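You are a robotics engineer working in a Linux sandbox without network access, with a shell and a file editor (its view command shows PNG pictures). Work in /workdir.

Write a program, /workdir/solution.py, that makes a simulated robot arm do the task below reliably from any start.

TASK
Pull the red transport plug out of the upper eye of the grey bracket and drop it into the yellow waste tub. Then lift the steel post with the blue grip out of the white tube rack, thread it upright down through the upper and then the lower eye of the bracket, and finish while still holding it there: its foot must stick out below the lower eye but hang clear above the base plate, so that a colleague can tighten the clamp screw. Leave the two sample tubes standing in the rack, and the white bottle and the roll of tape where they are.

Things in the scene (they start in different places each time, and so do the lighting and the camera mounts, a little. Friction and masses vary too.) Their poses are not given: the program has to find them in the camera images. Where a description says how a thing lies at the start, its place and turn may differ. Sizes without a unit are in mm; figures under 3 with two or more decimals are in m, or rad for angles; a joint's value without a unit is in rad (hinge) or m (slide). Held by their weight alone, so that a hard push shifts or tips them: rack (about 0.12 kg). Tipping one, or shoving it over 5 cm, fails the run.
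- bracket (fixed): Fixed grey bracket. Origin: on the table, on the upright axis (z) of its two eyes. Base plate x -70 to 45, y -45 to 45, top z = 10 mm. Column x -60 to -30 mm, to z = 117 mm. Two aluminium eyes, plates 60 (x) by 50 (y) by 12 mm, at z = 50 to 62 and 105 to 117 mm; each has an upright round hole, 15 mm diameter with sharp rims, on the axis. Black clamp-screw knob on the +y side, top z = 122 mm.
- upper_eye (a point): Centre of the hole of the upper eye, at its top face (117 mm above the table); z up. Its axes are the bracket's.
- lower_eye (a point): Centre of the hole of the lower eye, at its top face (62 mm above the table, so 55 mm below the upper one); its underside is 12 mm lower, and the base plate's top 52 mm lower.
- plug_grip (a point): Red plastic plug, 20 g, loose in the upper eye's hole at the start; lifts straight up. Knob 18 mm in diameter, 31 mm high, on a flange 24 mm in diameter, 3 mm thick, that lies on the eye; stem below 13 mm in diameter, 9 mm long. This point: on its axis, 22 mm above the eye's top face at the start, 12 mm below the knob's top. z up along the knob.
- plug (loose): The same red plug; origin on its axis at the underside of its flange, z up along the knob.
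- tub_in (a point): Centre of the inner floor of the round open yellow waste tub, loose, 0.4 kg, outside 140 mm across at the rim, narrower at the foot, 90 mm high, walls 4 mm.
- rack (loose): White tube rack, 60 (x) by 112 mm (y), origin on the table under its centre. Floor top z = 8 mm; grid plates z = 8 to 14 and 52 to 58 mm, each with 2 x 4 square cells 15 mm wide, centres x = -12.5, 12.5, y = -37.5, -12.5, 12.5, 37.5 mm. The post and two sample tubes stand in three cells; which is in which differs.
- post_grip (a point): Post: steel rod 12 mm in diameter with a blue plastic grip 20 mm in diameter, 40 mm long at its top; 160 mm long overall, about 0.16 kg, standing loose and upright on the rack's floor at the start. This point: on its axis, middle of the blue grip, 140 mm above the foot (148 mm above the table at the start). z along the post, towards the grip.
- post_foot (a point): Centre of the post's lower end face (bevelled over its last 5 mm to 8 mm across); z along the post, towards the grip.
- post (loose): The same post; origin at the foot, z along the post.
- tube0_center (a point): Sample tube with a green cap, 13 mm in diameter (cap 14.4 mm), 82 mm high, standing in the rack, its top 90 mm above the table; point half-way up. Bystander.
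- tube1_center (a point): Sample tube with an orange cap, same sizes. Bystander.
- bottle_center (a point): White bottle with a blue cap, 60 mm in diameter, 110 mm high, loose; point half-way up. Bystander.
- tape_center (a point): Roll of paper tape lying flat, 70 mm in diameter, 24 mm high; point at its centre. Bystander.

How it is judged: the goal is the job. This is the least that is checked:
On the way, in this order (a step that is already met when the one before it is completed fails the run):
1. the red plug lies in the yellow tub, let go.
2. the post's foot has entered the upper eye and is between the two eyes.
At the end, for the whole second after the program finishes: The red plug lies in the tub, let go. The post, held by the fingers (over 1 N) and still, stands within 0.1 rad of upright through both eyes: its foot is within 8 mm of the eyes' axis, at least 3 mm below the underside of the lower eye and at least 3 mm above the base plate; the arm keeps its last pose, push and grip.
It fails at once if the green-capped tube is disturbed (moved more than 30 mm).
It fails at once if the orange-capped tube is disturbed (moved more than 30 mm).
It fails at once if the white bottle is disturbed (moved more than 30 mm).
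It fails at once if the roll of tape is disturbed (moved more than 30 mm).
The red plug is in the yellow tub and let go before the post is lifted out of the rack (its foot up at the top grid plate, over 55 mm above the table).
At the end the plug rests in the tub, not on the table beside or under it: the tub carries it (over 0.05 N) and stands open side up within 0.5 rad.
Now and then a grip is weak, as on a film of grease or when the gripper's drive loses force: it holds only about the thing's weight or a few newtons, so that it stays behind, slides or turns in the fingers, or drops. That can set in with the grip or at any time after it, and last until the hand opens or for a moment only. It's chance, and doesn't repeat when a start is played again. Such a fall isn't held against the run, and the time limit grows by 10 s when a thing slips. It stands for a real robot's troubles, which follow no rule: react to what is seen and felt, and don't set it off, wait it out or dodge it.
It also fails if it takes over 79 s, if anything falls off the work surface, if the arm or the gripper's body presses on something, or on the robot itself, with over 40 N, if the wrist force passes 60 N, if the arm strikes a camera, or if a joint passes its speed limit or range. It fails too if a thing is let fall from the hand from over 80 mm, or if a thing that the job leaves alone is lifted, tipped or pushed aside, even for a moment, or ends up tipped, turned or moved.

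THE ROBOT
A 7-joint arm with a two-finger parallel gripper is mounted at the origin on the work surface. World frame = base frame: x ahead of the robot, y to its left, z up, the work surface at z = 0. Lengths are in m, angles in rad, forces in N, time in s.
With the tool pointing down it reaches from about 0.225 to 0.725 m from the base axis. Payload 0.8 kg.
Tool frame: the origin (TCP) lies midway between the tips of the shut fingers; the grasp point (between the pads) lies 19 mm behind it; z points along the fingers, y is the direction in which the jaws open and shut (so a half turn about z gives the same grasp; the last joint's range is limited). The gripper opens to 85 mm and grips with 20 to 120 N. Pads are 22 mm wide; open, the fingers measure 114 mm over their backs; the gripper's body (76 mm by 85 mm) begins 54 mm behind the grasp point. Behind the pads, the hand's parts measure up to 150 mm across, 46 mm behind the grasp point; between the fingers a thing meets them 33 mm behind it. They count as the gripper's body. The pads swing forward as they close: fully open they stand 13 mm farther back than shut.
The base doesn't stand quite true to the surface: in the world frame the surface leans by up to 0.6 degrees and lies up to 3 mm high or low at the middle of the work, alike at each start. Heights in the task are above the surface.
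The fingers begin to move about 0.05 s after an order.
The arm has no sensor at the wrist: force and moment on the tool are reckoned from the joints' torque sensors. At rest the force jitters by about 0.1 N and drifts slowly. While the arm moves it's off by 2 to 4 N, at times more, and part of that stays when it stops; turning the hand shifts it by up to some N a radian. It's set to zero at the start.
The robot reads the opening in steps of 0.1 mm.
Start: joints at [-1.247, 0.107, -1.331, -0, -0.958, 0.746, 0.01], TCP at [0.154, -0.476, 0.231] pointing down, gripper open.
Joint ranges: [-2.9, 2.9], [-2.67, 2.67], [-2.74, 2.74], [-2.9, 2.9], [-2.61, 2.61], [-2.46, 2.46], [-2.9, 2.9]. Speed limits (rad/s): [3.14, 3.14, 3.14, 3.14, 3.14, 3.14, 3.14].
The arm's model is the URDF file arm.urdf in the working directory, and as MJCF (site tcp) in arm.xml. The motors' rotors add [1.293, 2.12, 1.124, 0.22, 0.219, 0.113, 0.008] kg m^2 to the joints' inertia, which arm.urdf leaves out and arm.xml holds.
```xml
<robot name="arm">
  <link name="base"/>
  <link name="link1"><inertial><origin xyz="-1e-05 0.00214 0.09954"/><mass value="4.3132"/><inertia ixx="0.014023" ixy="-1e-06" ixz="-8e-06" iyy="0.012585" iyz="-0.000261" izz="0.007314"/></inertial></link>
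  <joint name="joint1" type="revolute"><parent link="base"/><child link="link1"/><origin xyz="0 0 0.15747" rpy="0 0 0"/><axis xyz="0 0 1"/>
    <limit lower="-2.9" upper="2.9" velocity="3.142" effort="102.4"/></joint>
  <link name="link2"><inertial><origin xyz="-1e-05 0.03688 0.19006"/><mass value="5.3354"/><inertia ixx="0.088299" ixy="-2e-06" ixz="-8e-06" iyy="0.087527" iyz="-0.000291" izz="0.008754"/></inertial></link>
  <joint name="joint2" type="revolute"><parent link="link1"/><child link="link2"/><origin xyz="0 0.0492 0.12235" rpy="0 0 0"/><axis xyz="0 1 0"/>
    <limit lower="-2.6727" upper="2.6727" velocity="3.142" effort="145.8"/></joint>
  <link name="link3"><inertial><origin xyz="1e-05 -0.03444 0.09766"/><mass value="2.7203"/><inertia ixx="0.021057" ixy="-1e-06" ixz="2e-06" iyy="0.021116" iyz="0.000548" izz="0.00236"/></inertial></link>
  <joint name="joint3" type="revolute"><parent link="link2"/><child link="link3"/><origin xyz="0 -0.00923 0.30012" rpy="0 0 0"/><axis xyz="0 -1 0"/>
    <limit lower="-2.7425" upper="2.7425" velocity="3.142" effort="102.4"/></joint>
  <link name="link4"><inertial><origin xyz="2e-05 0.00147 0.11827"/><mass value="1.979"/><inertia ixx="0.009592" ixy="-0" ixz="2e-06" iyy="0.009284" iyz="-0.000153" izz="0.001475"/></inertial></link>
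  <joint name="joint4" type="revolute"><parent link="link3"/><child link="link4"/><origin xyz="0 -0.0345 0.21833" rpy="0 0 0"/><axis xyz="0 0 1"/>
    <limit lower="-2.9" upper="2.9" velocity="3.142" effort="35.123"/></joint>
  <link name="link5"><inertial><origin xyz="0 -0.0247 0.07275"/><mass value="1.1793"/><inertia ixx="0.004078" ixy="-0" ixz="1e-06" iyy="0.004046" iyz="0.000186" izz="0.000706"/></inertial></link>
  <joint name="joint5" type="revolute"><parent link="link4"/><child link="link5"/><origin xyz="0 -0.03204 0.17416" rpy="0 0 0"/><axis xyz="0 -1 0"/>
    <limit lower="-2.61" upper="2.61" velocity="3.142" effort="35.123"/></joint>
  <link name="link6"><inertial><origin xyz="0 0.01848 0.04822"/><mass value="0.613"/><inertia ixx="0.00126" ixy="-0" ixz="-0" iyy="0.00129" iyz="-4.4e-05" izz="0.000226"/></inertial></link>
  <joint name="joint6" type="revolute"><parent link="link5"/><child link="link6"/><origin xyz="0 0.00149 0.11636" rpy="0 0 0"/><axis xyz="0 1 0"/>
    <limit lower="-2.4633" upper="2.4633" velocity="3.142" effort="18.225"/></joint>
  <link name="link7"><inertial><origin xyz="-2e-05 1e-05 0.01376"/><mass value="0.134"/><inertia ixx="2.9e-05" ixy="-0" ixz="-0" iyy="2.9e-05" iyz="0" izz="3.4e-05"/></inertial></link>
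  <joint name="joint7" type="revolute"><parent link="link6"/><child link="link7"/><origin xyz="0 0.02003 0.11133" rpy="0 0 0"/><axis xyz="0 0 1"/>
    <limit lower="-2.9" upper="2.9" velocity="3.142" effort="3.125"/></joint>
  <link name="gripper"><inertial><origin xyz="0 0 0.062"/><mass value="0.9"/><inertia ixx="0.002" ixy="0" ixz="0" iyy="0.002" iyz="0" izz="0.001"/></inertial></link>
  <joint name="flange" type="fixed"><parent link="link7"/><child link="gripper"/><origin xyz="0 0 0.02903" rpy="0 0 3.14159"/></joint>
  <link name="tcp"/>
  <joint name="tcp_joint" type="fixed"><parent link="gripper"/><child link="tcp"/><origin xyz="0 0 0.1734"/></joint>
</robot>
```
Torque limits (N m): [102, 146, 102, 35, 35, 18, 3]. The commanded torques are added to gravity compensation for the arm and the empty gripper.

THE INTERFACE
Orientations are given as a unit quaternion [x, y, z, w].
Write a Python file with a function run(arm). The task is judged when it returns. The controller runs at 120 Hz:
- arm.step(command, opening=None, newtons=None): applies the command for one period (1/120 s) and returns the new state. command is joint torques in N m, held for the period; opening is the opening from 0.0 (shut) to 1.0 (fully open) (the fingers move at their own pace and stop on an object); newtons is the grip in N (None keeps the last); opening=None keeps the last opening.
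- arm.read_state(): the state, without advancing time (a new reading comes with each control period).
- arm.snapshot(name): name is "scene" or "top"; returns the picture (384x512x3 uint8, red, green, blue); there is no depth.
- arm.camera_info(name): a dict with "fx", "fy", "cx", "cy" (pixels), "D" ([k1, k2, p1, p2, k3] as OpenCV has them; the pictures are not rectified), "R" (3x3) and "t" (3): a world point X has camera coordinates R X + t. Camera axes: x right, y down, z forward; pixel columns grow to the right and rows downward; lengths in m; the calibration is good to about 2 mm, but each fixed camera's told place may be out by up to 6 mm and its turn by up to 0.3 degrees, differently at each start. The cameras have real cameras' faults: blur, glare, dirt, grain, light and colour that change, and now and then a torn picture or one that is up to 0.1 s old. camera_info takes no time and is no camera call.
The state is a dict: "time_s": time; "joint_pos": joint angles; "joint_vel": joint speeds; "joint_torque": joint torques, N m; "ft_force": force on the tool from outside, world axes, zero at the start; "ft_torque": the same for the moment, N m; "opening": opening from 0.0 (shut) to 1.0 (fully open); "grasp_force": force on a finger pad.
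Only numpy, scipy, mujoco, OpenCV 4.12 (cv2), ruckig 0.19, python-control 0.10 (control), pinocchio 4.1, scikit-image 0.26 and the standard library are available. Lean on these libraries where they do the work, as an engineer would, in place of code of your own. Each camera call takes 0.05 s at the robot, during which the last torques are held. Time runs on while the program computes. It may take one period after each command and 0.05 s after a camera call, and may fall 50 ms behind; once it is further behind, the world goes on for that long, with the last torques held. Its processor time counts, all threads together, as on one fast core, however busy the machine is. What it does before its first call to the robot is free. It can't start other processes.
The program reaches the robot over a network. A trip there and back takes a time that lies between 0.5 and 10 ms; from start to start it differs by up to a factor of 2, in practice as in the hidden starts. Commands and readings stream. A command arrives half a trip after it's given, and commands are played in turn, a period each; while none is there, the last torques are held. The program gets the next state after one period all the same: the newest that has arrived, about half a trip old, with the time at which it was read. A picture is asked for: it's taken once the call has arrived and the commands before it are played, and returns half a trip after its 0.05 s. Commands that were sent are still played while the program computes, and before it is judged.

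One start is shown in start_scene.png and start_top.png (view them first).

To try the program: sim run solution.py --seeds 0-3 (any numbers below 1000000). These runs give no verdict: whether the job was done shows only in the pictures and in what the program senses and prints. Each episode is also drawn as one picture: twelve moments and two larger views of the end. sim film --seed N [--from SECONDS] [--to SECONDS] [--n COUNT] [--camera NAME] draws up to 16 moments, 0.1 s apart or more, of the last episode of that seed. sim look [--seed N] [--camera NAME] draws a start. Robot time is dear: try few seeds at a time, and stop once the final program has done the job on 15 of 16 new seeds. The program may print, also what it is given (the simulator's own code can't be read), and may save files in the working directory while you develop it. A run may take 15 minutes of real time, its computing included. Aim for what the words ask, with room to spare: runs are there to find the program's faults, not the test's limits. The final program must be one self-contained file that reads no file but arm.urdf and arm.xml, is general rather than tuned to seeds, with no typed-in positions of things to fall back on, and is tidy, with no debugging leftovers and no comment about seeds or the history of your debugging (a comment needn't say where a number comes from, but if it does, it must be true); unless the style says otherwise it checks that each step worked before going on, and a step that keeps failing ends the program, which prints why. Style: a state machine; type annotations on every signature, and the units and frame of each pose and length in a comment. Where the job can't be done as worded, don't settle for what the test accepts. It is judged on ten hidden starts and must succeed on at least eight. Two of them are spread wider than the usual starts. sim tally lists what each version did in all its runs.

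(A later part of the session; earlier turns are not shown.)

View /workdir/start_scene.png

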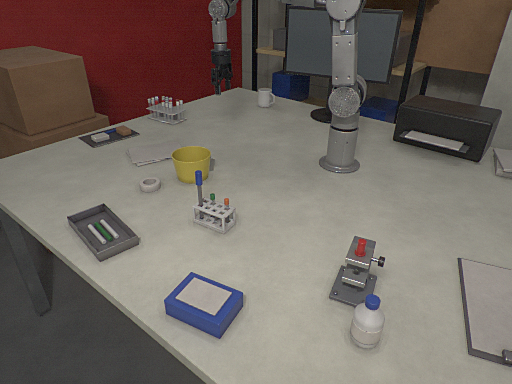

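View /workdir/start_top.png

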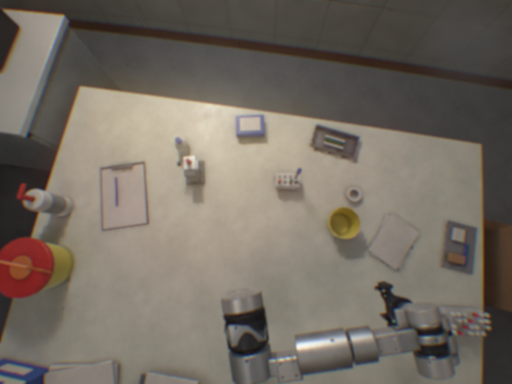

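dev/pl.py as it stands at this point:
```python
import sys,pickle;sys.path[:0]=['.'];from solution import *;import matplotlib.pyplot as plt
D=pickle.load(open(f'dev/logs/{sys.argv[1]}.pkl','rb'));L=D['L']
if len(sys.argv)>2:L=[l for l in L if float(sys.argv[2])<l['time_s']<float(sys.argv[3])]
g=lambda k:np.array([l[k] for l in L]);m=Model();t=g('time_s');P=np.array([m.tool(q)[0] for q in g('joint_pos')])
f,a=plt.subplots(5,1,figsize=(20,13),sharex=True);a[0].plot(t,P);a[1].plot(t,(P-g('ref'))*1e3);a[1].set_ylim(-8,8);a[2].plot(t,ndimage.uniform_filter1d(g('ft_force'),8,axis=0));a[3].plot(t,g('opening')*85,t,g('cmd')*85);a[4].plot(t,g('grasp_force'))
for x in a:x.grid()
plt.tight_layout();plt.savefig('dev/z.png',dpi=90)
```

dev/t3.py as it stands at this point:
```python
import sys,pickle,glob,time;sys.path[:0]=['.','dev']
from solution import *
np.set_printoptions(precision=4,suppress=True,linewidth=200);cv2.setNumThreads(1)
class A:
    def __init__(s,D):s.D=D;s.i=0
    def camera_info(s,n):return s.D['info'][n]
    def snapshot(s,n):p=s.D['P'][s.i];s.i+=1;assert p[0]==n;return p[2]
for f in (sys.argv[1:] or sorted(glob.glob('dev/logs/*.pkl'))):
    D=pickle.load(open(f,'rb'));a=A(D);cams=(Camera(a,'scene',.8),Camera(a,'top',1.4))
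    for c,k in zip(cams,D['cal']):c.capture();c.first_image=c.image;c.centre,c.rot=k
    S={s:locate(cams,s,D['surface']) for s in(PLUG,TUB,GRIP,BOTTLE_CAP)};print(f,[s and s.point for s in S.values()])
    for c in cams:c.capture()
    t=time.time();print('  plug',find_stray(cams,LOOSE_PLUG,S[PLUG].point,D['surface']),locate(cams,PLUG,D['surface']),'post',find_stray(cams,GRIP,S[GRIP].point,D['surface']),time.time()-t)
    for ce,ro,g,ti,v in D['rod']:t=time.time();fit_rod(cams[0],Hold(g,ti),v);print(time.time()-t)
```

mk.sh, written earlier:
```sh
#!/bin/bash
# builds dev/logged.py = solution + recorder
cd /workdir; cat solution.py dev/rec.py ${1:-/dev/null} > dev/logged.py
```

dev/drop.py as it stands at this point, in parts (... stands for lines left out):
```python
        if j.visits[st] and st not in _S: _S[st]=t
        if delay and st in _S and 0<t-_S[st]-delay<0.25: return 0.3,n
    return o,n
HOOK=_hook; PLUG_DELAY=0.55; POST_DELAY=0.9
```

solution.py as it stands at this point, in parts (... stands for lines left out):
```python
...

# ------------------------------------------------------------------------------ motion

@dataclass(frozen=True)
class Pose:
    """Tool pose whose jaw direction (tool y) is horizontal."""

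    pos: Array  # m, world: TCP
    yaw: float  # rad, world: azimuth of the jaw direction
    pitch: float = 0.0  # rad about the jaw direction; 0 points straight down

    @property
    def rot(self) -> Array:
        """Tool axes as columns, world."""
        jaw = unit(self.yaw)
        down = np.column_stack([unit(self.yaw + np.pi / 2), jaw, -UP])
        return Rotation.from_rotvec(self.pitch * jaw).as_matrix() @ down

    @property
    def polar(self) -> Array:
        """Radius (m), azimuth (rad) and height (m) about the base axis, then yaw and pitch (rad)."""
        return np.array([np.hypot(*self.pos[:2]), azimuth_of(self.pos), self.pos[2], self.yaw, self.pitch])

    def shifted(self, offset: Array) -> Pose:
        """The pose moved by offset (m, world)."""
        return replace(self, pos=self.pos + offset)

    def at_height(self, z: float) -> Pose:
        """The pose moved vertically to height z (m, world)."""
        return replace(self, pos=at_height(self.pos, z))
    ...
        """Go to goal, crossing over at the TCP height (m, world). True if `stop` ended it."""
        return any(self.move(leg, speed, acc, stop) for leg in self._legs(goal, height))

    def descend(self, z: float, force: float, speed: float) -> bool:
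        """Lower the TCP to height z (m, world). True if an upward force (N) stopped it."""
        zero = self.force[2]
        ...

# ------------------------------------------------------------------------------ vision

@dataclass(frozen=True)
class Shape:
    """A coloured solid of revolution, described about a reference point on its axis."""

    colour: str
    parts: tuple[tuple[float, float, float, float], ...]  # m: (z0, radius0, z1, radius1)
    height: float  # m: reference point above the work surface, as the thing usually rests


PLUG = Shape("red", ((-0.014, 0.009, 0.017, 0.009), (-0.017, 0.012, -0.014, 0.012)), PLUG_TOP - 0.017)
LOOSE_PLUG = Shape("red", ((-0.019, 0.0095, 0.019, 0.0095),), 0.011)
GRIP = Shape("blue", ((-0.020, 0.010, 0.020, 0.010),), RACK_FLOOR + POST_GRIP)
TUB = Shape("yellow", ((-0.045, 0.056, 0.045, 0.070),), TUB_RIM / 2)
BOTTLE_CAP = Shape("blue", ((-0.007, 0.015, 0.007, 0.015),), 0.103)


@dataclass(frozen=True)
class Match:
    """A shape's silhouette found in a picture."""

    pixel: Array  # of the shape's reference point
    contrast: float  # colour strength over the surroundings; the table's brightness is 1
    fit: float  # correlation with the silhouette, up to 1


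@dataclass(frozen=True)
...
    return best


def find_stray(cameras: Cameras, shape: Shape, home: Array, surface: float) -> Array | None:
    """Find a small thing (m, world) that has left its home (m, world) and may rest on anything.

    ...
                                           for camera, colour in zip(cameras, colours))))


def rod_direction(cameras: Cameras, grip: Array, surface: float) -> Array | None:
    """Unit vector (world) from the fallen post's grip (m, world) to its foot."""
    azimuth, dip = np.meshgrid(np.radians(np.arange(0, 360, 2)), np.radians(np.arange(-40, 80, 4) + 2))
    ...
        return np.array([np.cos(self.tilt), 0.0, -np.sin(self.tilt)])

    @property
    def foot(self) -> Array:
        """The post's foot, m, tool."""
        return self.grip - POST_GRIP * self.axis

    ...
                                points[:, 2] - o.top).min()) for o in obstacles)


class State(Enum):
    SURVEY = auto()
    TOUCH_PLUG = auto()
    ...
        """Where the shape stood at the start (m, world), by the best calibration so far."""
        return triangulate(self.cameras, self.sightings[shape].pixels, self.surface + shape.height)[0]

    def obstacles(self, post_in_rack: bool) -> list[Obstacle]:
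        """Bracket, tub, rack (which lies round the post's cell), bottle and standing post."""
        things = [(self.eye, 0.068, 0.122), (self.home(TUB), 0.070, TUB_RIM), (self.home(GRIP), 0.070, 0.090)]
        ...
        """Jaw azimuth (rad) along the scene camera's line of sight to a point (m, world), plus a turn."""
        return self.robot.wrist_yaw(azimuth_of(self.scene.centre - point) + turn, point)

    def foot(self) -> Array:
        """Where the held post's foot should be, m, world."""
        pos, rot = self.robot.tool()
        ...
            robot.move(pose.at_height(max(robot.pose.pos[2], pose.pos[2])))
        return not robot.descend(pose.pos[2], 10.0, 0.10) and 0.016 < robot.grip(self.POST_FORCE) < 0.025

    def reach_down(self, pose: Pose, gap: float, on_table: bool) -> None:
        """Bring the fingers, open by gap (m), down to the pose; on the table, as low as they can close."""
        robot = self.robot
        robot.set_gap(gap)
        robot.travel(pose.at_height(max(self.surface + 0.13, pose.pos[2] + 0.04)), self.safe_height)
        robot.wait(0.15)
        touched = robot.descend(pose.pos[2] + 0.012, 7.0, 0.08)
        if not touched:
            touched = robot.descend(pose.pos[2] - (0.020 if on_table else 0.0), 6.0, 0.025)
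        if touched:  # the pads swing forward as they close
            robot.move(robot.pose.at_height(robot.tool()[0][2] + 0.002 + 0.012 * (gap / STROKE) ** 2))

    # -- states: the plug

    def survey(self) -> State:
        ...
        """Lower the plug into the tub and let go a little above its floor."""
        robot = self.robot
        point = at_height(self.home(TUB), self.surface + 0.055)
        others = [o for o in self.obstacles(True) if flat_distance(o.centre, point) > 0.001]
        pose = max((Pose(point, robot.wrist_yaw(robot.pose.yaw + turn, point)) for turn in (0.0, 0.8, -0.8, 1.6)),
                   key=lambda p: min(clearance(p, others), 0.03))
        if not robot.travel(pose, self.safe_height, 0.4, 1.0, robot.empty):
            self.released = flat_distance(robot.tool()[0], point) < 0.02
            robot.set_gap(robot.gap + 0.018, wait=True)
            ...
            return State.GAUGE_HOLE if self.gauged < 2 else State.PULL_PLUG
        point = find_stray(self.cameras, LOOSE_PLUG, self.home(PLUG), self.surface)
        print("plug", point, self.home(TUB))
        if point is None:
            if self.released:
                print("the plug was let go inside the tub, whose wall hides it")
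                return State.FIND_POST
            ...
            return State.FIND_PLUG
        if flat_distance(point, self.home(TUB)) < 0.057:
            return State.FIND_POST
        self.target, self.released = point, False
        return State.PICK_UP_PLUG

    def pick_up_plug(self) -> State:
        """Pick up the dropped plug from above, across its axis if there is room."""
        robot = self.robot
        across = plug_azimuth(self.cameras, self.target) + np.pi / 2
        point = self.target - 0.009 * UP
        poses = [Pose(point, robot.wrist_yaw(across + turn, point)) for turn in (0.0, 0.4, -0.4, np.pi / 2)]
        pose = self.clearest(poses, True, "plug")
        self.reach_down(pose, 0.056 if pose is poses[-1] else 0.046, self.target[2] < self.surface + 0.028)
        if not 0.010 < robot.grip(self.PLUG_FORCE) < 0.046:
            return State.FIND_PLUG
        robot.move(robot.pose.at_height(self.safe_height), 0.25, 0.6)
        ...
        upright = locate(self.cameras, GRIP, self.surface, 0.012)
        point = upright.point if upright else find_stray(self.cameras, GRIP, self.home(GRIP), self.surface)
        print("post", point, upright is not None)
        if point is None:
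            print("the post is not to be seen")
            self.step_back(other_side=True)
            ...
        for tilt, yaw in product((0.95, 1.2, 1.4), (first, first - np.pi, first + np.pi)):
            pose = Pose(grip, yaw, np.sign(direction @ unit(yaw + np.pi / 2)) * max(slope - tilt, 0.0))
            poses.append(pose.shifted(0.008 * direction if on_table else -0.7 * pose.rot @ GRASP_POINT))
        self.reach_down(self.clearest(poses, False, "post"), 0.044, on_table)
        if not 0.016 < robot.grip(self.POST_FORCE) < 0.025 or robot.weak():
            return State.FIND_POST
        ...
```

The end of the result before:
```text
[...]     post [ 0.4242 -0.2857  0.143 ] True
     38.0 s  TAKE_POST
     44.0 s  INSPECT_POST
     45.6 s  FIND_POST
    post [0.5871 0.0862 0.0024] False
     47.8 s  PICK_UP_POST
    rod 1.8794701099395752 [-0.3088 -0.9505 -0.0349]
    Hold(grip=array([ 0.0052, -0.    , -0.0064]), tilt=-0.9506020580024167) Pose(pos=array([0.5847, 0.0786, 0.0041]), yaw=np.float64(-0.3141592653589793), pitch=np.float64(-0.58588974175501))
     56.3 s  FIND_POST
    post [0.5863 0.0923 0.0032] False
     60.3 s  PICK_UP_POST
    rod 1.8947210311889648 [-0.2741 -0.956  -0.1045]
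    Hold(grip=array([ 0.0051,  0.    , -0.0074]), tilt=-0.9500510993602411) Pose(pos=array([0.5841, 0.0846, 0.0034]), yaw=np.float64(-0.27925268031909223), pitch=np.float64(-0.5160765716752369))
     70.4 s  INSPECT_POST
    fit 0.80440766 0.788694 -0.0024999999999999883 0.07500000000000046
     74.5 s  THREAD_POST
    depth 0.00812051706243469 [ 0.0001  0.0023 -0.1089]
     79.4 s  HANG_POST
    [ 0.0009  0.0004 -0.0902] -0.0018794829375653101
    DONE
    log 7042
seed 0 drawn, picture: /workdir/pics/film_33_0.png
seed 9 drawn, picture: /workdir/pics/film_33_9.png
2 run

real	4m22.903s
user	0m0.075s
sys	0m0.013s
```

```bash
cd /workdir; python dev/pl.py 7042 42 82
```

View /workdir/dev/z.png

View /workdir/pics/film_33_9.png

View /workdir/pics/film_33_0.png

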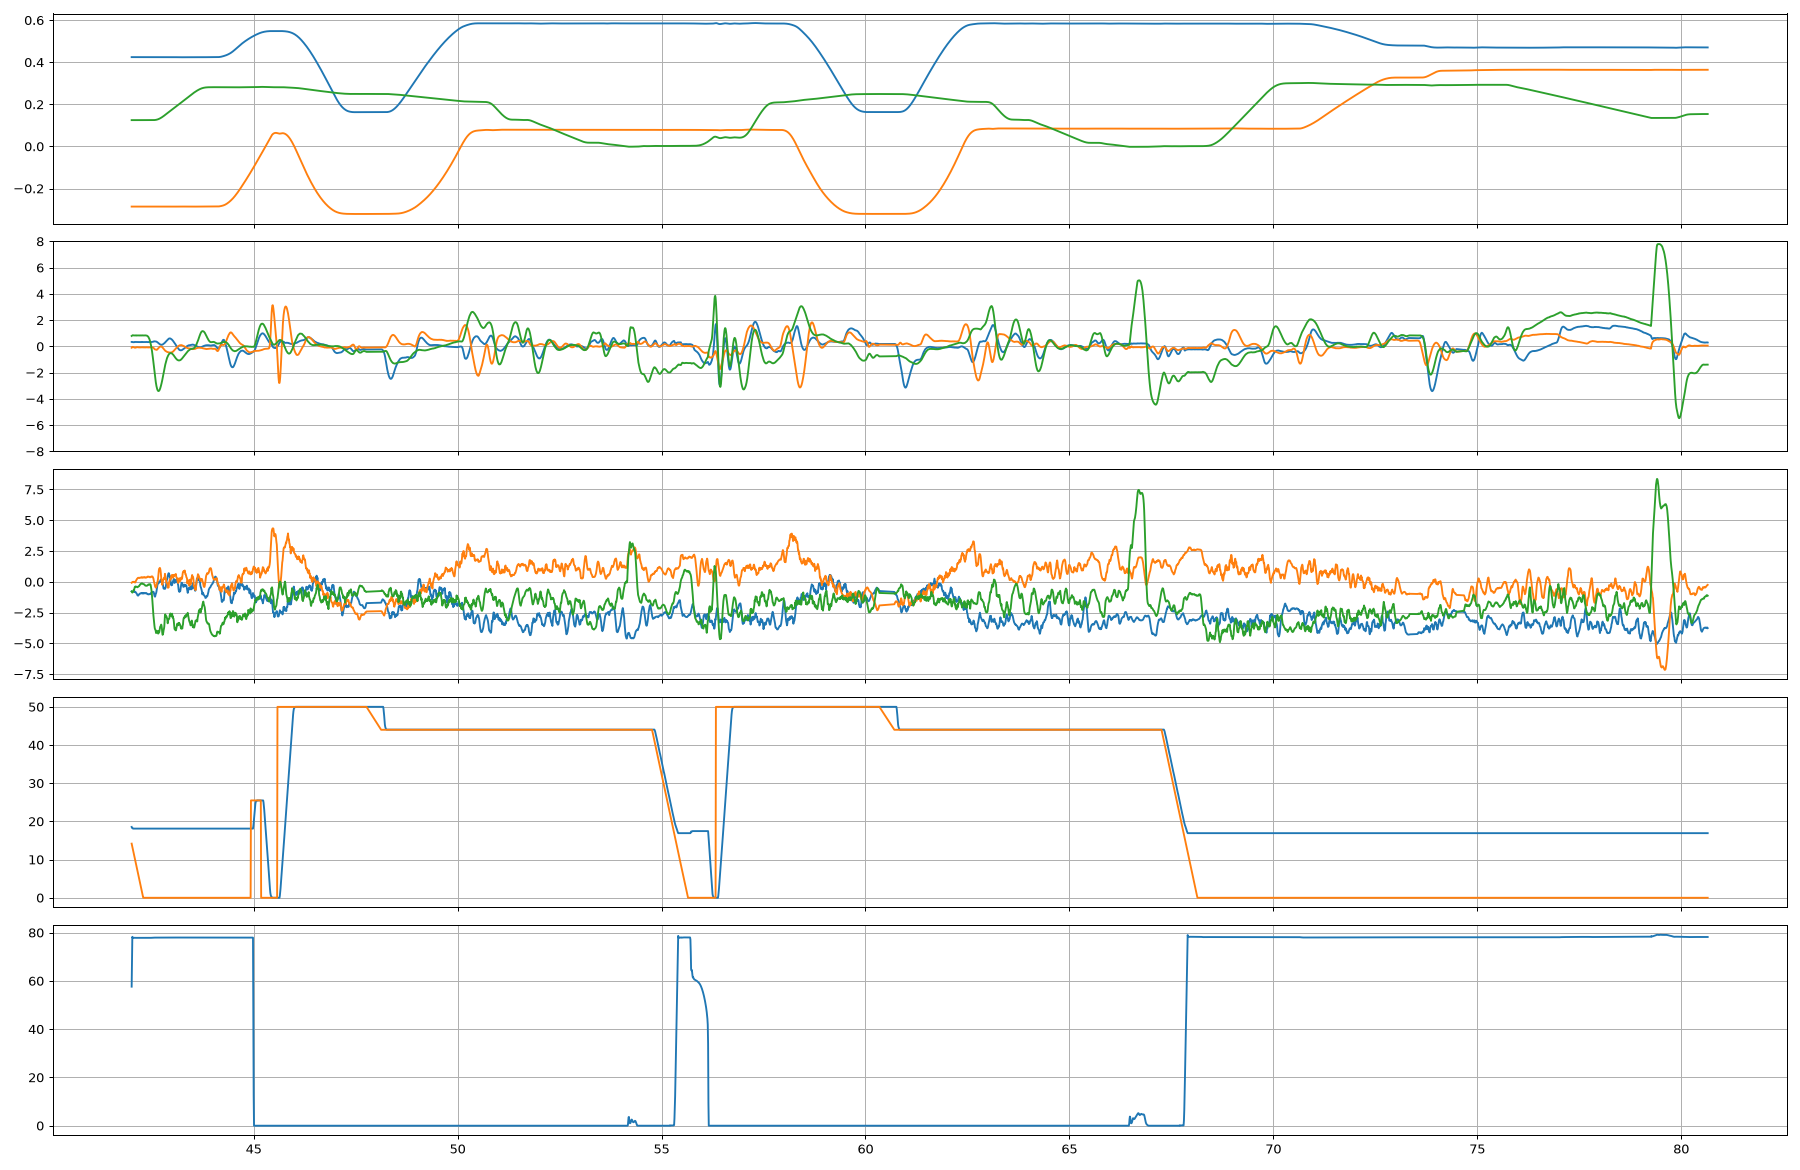

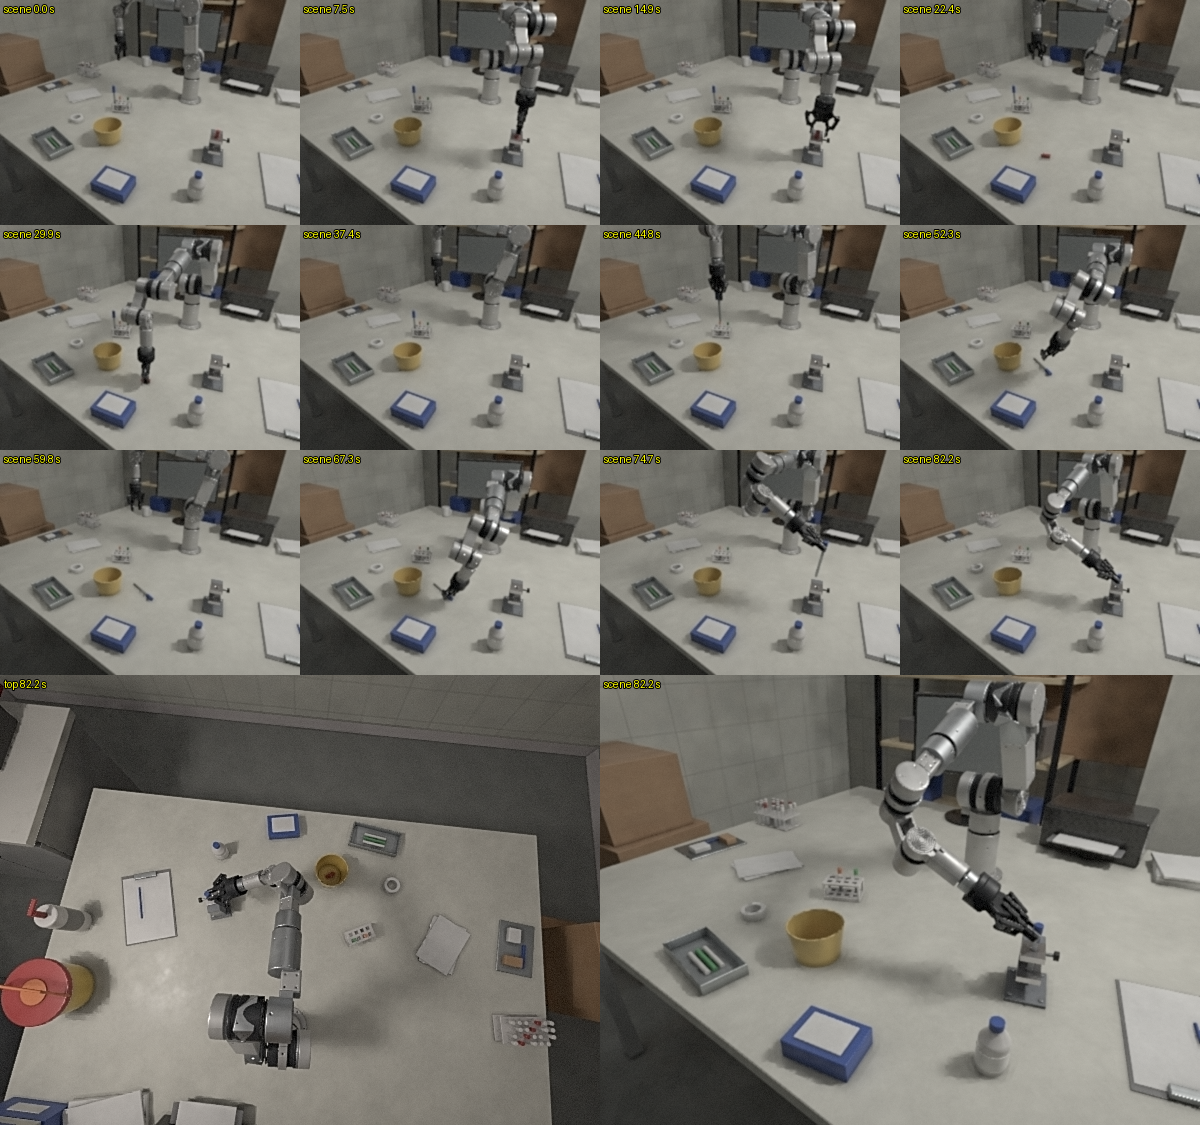

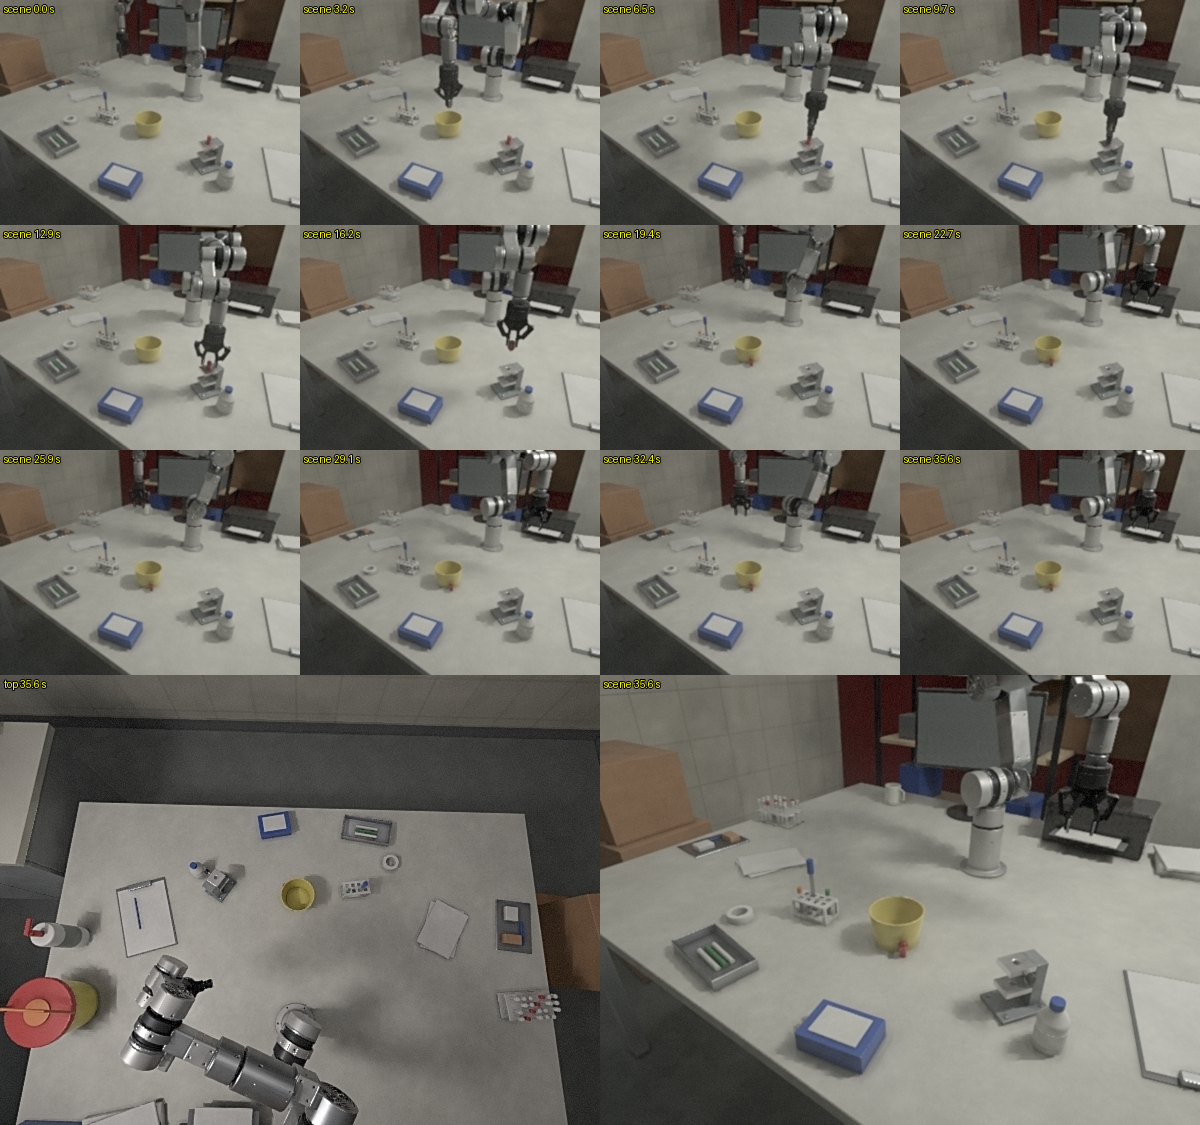

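```bash
cd /workdir; python - <<'E'
s=open('solution.py').read()
def rep(a,b):
    global s
    assert s.count(a)==1,a
    s=s.replace(a,b)
def between(a,b,new):
    global s
    i=s.index(a);j=s.index(b,i);s=s[:i]+new+s[j:]
between("    def descend(","    def lean(",'''    def probe(self, goal: Pose, force: float, speed: float) -> bool:
        """Go down to goal at a speed (m/s). True if an upward force (N) stopped the move."""
        zero = self.force[2]
        return self.move(goal, speed, 0.5, lambda: self.force[2] - zero > force)

    def descend(self, z: float, force: float, speed: float) -> bool:
        """Like `probe`, straight down to the TCP height z (m, world)."""
        return self.probe(self.pose.at_height(z), force, speed)

''')
between("def find_stray(","def rod_direction(",'''def new_blobs(camera: Camera, colour: Array, surface: float) -> list[Match]:
    """Blobs of about the plug's or the grip's size in a tint image, over the surface (m, world)."""
    found = (camera.match(colour, BALL, spot) for spot in camera.spots(colour, BALL, surface))
    return [blob for blob in found if blob.fit > 0.6 and blob.contrast > 0.07]


def find_stray(cameras: Cameras, shape: Shape, home: Array, surface: float) -> Array | None:
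    """Find a small thing (m, world) that has left its home (m, world) and may rest on anything.

    The top camera gives its line of sight, the scene camera its place on that line. What only
    one camera sees is taken to lie on the surface (height in m, world).
    """
    scene, top = cameras
    oblique, above = (camera.new_tint(shape.colour, home) for camera in cameras)
    blobs = band_pass(oblique, 2.5)
    found = []  # (score, point)
    for blob in new_blobs(top, above, surface):
        line = np.linspace(top.on_level(blob.pixel, surface), top.on_level(blob.pixel, surface + 0.21), 70)
        strength = scene.sample(blobs, line[None])[0]
        if strength.max() > 0.02:
            pixel = blob_centre(oblique, scene.project(line[strength.argmax()]))
            found.append((blob.contrast + 4 * strength.max(), triangulate(cameras, (pixel, blob.pixel))[0]))
        else:
            found.append((blob.contrast, top.on_level(blob.pixel, surface + BALL.height)))
    if not found:
        found = [(blob.contrast, scene.on_level(blob_centre(oblique, blob.pixel), surface + BALL.height))
                 for blob in new_blobs(scene, oblique, surface) if blob.contrast > 0.12]
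    return max(found, key=lambda pair: pair[0])[1] if found else None


def plug_axis(cameras: Cameras, point: Array) -> Array:
    """Unit vector (world) along the loose plug that lies or stands at a point (m, world)."""
    colours = [tint(camera.image, LOOSE_PLUG.colour) for camera in cameras]

    def evidence(axis: Array) -> float:
        matches = [camera.match(colour, LOOSE_PLUG, point, axis) for camera, colour in zip(cameras, colours)]
        return sum(m.fit for m in matches if m.contrast > 0.05)

    return max([UP] + [unit(k * np.pi / 12) for k in range(12)], key=evidence)


''')
rep('''LOOSE_PLUG = Shape("red", ((-0.019, 0.0095, 0.019, 0.0095),), 0.011)
''','''LOOSE_PLUG = Shape("red", ((-0.019, 0.0095, 0.019, 0.0095),), 0.021)  # height: standing on end
BALL = Shape("any", ((-0.012, 0.012, 0.012, 0.012),), 0.011)  # the plug or the grip, lying any way
''')
between('@dataclass(frozen=True)\nclass Obstacle','class State','''@dataclass(frozen=True)
class Obstacle:
    """An upright cylinder or cone round a thing that the hand must keep clear of."""

    centre: Array  # m, world
    radius: float  # m, at the top
    top: float  # m, world
    taper: float = 0.0  # m of radius lost per m downwards


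def clearances(pose: Pose, obstacles: list[Obstacle]) -> Array:
    """Distances (m) from points on the hand to the nearest obstacle; negative inside one."""
    local = np.array([point for x, y, z0, z1 in HAND_BOXES
                      for point in product((-x, x), (-y, 0.0, y), np.linspace(z0, z1, 6))])  # m, tool
    points = pose.pos + local @ pose.rot.T
    return np.min([np.maximum(np.linalg.norm((points - o.centre)[:, :2], axis=1) - o.radius
                              + o.taper * (o.top - points[:, 2]), points[:, 2] - o.top) for o in obstacles], axis=0)


def crowding(pose: Pose, obstacles: list[Obstacle]) -> float:
    """How far the hand falls short of 15 mm of room all round (m^2); 0 if it doesn't."""
    return float(np.sum(np.maximum(0.015 - clearances(pose, obstacles), 0.0) ** 2))


''')
between("    def obstacles(","    def look(",'''    def obstacles(self, with_post: bool, with_tub: bool = True) -> list[Obstacle]:
        """Bracket, rack (taken to lie round the post's cell), bottle, standing post and tub."""
        things = [Obstacle(self.eye, 0.068, self.surface + 0.122),
                  Obstacle(self.home(GRIP), 0.070, self.surface + 0.090)]
        if BOTTLE_CAP in self.sightings:
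            things.append(Obstacle(self.home(BOTTLE_CAP), 0.030, self.surface + 0.110))
        if with_post:
            things.append(Obstacle(self.home(GRIP), 0.015, self.surface + 0.168))
        if with_tub:
            things.append(Obstacle(self.home(TUB), 0.070, self.surface + TUB_RIM, 0.15))
        return things

    def clearest(self, poses: list[Pose], obstacles: list[Obstacle], what: str) -> Pose:
        """The reachable pose with the most room; of those with enough, the first."""
        for pose in sorted(poses, key=lambda p: crowding(p, obstacles)):
            if (clearances(pose, obstacles).min() > -0.030
                    and self.robot.strain(pose, self.safe_height) < np.inf):
                return pose
        raise TaskError(f"the {what} is where the hand cannot get at it")

''')
between("    def reach_down(","    # -- states: the plug",'''    def reach_down(self, pose: Pose, gap: float, on_table: bool) -> None:
        """Advance the fingers, open by gap (m), to the pose; on the table, as low as they can close."""
        robot = self.robot
        near, fingers = pose.shifted(0.008 * UP), pose.rot[:, 2]
        rise = max(self.surface + 0.13 - near.pos[2], 0.04)  # m
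        robot.set_gap(gap)
        robot.travel(near.shifted(fingers * rise / fingers[2]), self.safe_height)
        robot.wait(0.15)
        if robot.probe(near, 7.0, 0.09) or robot.descend(pose.pos[2] - 0.016 * on_table, 6.0, 0.025):
            swing = 0.012 * (gap / STROKE) ** 2  # m that the pads advance as they close
            robot.move(robot.pose.at_height(robot.tool()[0][2] + 0.002 + swing))

''')
between("        others = [o for o","        if not robot.travel(pose, self.safe_height, 0.4",'''        poses = [Pose(point, robot.wrist_yaw(robot.pose.yaw + turn, point)) for turn in (0.0, 0.8, -0.8, 1.6)]
        others = self.obstacles(with_post=True, with_tub=False)
        pose = min(poses, key=lambda p: crowding(p, others))
''')
between("        across = plug_azimuth(","        if not 0.010 < robot.grip",'''        axis, centre = plug_axis(self.cameras, self.target), self.target
        on_table = centre[2] < self.surface + 0.028
        if on_table and axis is UP:
            centre = self.scene.on_level(self.scene.project(centre), self.surface + LOOSE_PLUG.height)
        across = azimuth_of(axis) + np.pi / 2
        poses = [Pose(centre, robot.wrist_yaw(across + turn, centre), pitch)
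                 for pitch in (0.0, 0.45, -0.45, 0.7, -0.7) for turn in (0.0, 0.4, -0.4, 0.8, -0.8, 1.2, -1.2, 1.57)]
        pose = self.clearest([p.shifted(0.008 * p.rot[:, 2]) for p in poses], self.obstacles(with_post=True), "plug")
        print(axis, pose)
        self.reach_down(pose, 0.044 + 0.016 * abs(axis @ unit(pose.yaw)), on_table)
''')
rep('''self.reach_down(self.clearest(poses, False, "post"), 0.044, on_table)''','''self.reach_down(self.clearest(poses, self.obstacles(with_post=False), "post"), 0.044, on_table)''')
between("        if point is None:\n            if self.released:","        self.target, self.released",'''        tub = self.home(TUB)
        if point is not None and flat_distance(point, tub) < 0.055:
            return State.FIND_POST
        if self.released and (point is None or self.behind_tub(point)):
            print("the plug was let go inside the tub, whose wall hides it from above")
            return State.FIND_POST
        if point is None:
            print("the plug is not to be seen")
            self.step_back(other_side=True)
            return State.FIND_PLUG
''')
rep('''    def foot(self) -> Array:
        """Where the held''','''    def behind_tub(self, point: Array) -> bool:
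        """Does the scene camera's line of sight to a point (m, world) enter the tub's mouth?"""
        at_rim = self.scene.on_level(self.scene.project(point), self.surface + TUB_RIM)
        return flat_distance(at_rim, self.home(TUB)) < 0.070

    def foot(self) -> Array:
        """Where the held''')
rep("self.target, self.released = point, False","self.target, self.released = point, False")
open('solution.py','w').write(s)
E
python dev/t3.py | grep plug
sed -i 's/POST_DELAY=0.9/POST_DELAY=0.3/' dev/drop.py; dev/mk.sh dev/drop.py; time sim run dev/logged.py --seeds 0,17
```

```text
  plug [ 0.5281 -0.1381  0.1287] Sighting(point=array([ 0.529 , -0.1382,  0.1316]), pixels=(array([214.2725, 177.9863]), array([291.1695, 187.483 ]))) post [0.4849 0.2291 0.143 ] 0.13183808326721191
  plug [0.597  0.2339 0.035 ] None post [ 0.4817 -0.3724  0.1463] 0.15908503532409668
  plug [0.5699 0.1698 0.0366] None post [0.4207 0.1126 0.1541] 0.16227126121520996
  plug [0.5505 0.0518 0.006 ] None post [ 0.5463 -0.2592  0.1417] 0.1478421688079834
  plug [0.6439 0.1151 0.0047] None post [ 0.4248 -0.2863  0.1435] 0.1572122573852539
  plug [0.4406 0.0042 0.0071] None post [ 0.6124 -0.2112  0.1618] 0.19643807411193848
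seed 0: ran (48.75 s, 0.5 s of it while the program computed)
  peaks (forces smoothed over 0.04 s; joint_speed as a share of its limit): {'wrist_N': 9.48, 'joint_speed': 0.6}
  printed:
      0.0 s  SURVEY
    [array([0.5728, 0.3399, 0.1347]), array([0.5161, 0.003 , 0.0459]), array([ 0.5473, -0.2563,  0.1483]), array([0.6248, 0.4392, 0.103 ])]
      0.3 s  TOUCH_PLUG
    surface -0.004986609327822161
      6.7 s  GAUGE_HOLE
    walls [ 0.0002 -0.0022]
     10.7 s  GAUGE_HOLE
    walls []
    the grip gave way, or the plug's play in the hole is not as it should be
     14.0 s  GAUGE_HOLE
    walls [ 0.001  -0.0014]
     17.0 s  PULL_PLUG
     18.1 s  BIN_PLUG
     19.3 s  FIND_PLUG
    plug [0.5494 0.0486 0.006 ] [0.5143 0.0016 0.04  ]
     21.4 s  PICK_UP_PLUG
    [0.866 0.5   0.   ] Pose(pos=array([ 0.5463,  0.0445, -0.0001]), yaw=-0.6471975511965979, pitch=-0.7)
     30.9 s  BIN_PLUG
     34.9 s  FIND_PLUG
    plug [ 0.5044 -0.0104  0.006 ] [0.5143 0.0016 0.04  ]
     36.9 s  FIND_POST
    post [ 0.5457 -0.259   0.1426] True
     37.5 s  TAKE_POST
     43.9 s  INSPECT_POST
     44.8 s  FIND_POST
    post [ 0.5786 -0.0156  0.006 ] False
     46.9 s  PICK_UP_POST
    rod 1.115517869591713 [-0.6153 -0.7875 -0.0349]
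    ob=Job(r,m); r.job.run(); print('DONE')
                        ~~~~~~~~~^^
      File "/workdir/dev/logged.py", line 731, in run
        state = getattr(self, state.name.lower())()
      File "/workdir/dev/logged.py", line 1021, in pick_up_post
        self.reach_down(self.clearest(poses, self.obstacles(with_post=False), "post"), 0.044, on_table)
                        ~~~~~~~~~~~~~^^^^^^^^^^^^^^^^^^^^^^^^^^^^^^^^^^^^^^^^^^^^^^^^
      File "/workdir/dev/logged.py", line 762, in clearest
        raise TaskError(f"the {what} is where the hand cannot get at it")
    program.TaskError: the post is where the hand cannot get at it
    
    log 6634
seed 17: ran (50.97 s, 0.18 s of it while the program computed)
  peaks (forces smoothed over 0.04 s; joint_speed as a share of its limit): {'wrist_N': 8.97, 'joint_speed': 0.6}
  printed:
      0.0 s  SURVEY
    [array([0.5238, 0.0172, 0.1327]), array([0.4079, 0.1808, 0.0436]), array([ 0.5903, -0.1982,  0.1466]), array([0.6719, 0.4   , 0.1007])]
      0.3 s  TOUCH_PLUG
    surface -0.002984057838983034
      5.5 s  GAUGE_HOLE
    walls [ 0.0003 -0.0021]
      9.6 s  GAUGE_HOLE
    walls [0.0039 0.0015]
     14.1 s  PULL_PLUG
     15.2 s  BIN_PLUG
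     16.3 s  FIND_PLUG
    plug [0.417  0.2037 0.008 ] [0.4102 0.179  0.0419]
     18.6 s  FIND_POST
    post [ 0.592  -0.2008  0.1451] True
     19.2 s  TAKE_POST
     25.7 s  INSPECT_POST
     26.6 s  FIND_POST
    post [ 0.4457 -0.0956  0.0063] False
     28.6 s  PICK_UP_POST
    rod 1.9944692850112915 [ 0.7427 -0.6687 -0.0349]
    Hold(grip=array([-0.0072, -0.    , -0.0071]), tilt=1.4000176016895867) Pose(pos=array([ 0.451 , -0.1016,  0.0021]), yaw=np.float64(-2.3038346126325147), pitch=np.float64(0.13588974175501))
     37.7 s  INSPECT_POST
    fit 0.69005424 0.6444841 0.0005000000000000143 3.885780586188048e-16
     43.7 s  THREAD_POST
    depth 0.009062096594955465 [ 0.0019 -0.0036 -0.1079]
     48.3 s  HANG_POST
    [-0.0004 -0.0007 -0.0885] -0.0009379034050445347
    DONE
    log 7440
seed 0 drawn, picture: /workdir/pics/film_35_0.png
seed 17 drawn, picture: /workdir/pics/film_35_17.png
2 run

real	2m38.316s
user	0m0.048s
sys	0m0.020s
```

View /workdir/pics/film_35_0.png

View /workdir/pics/film_35_17.png

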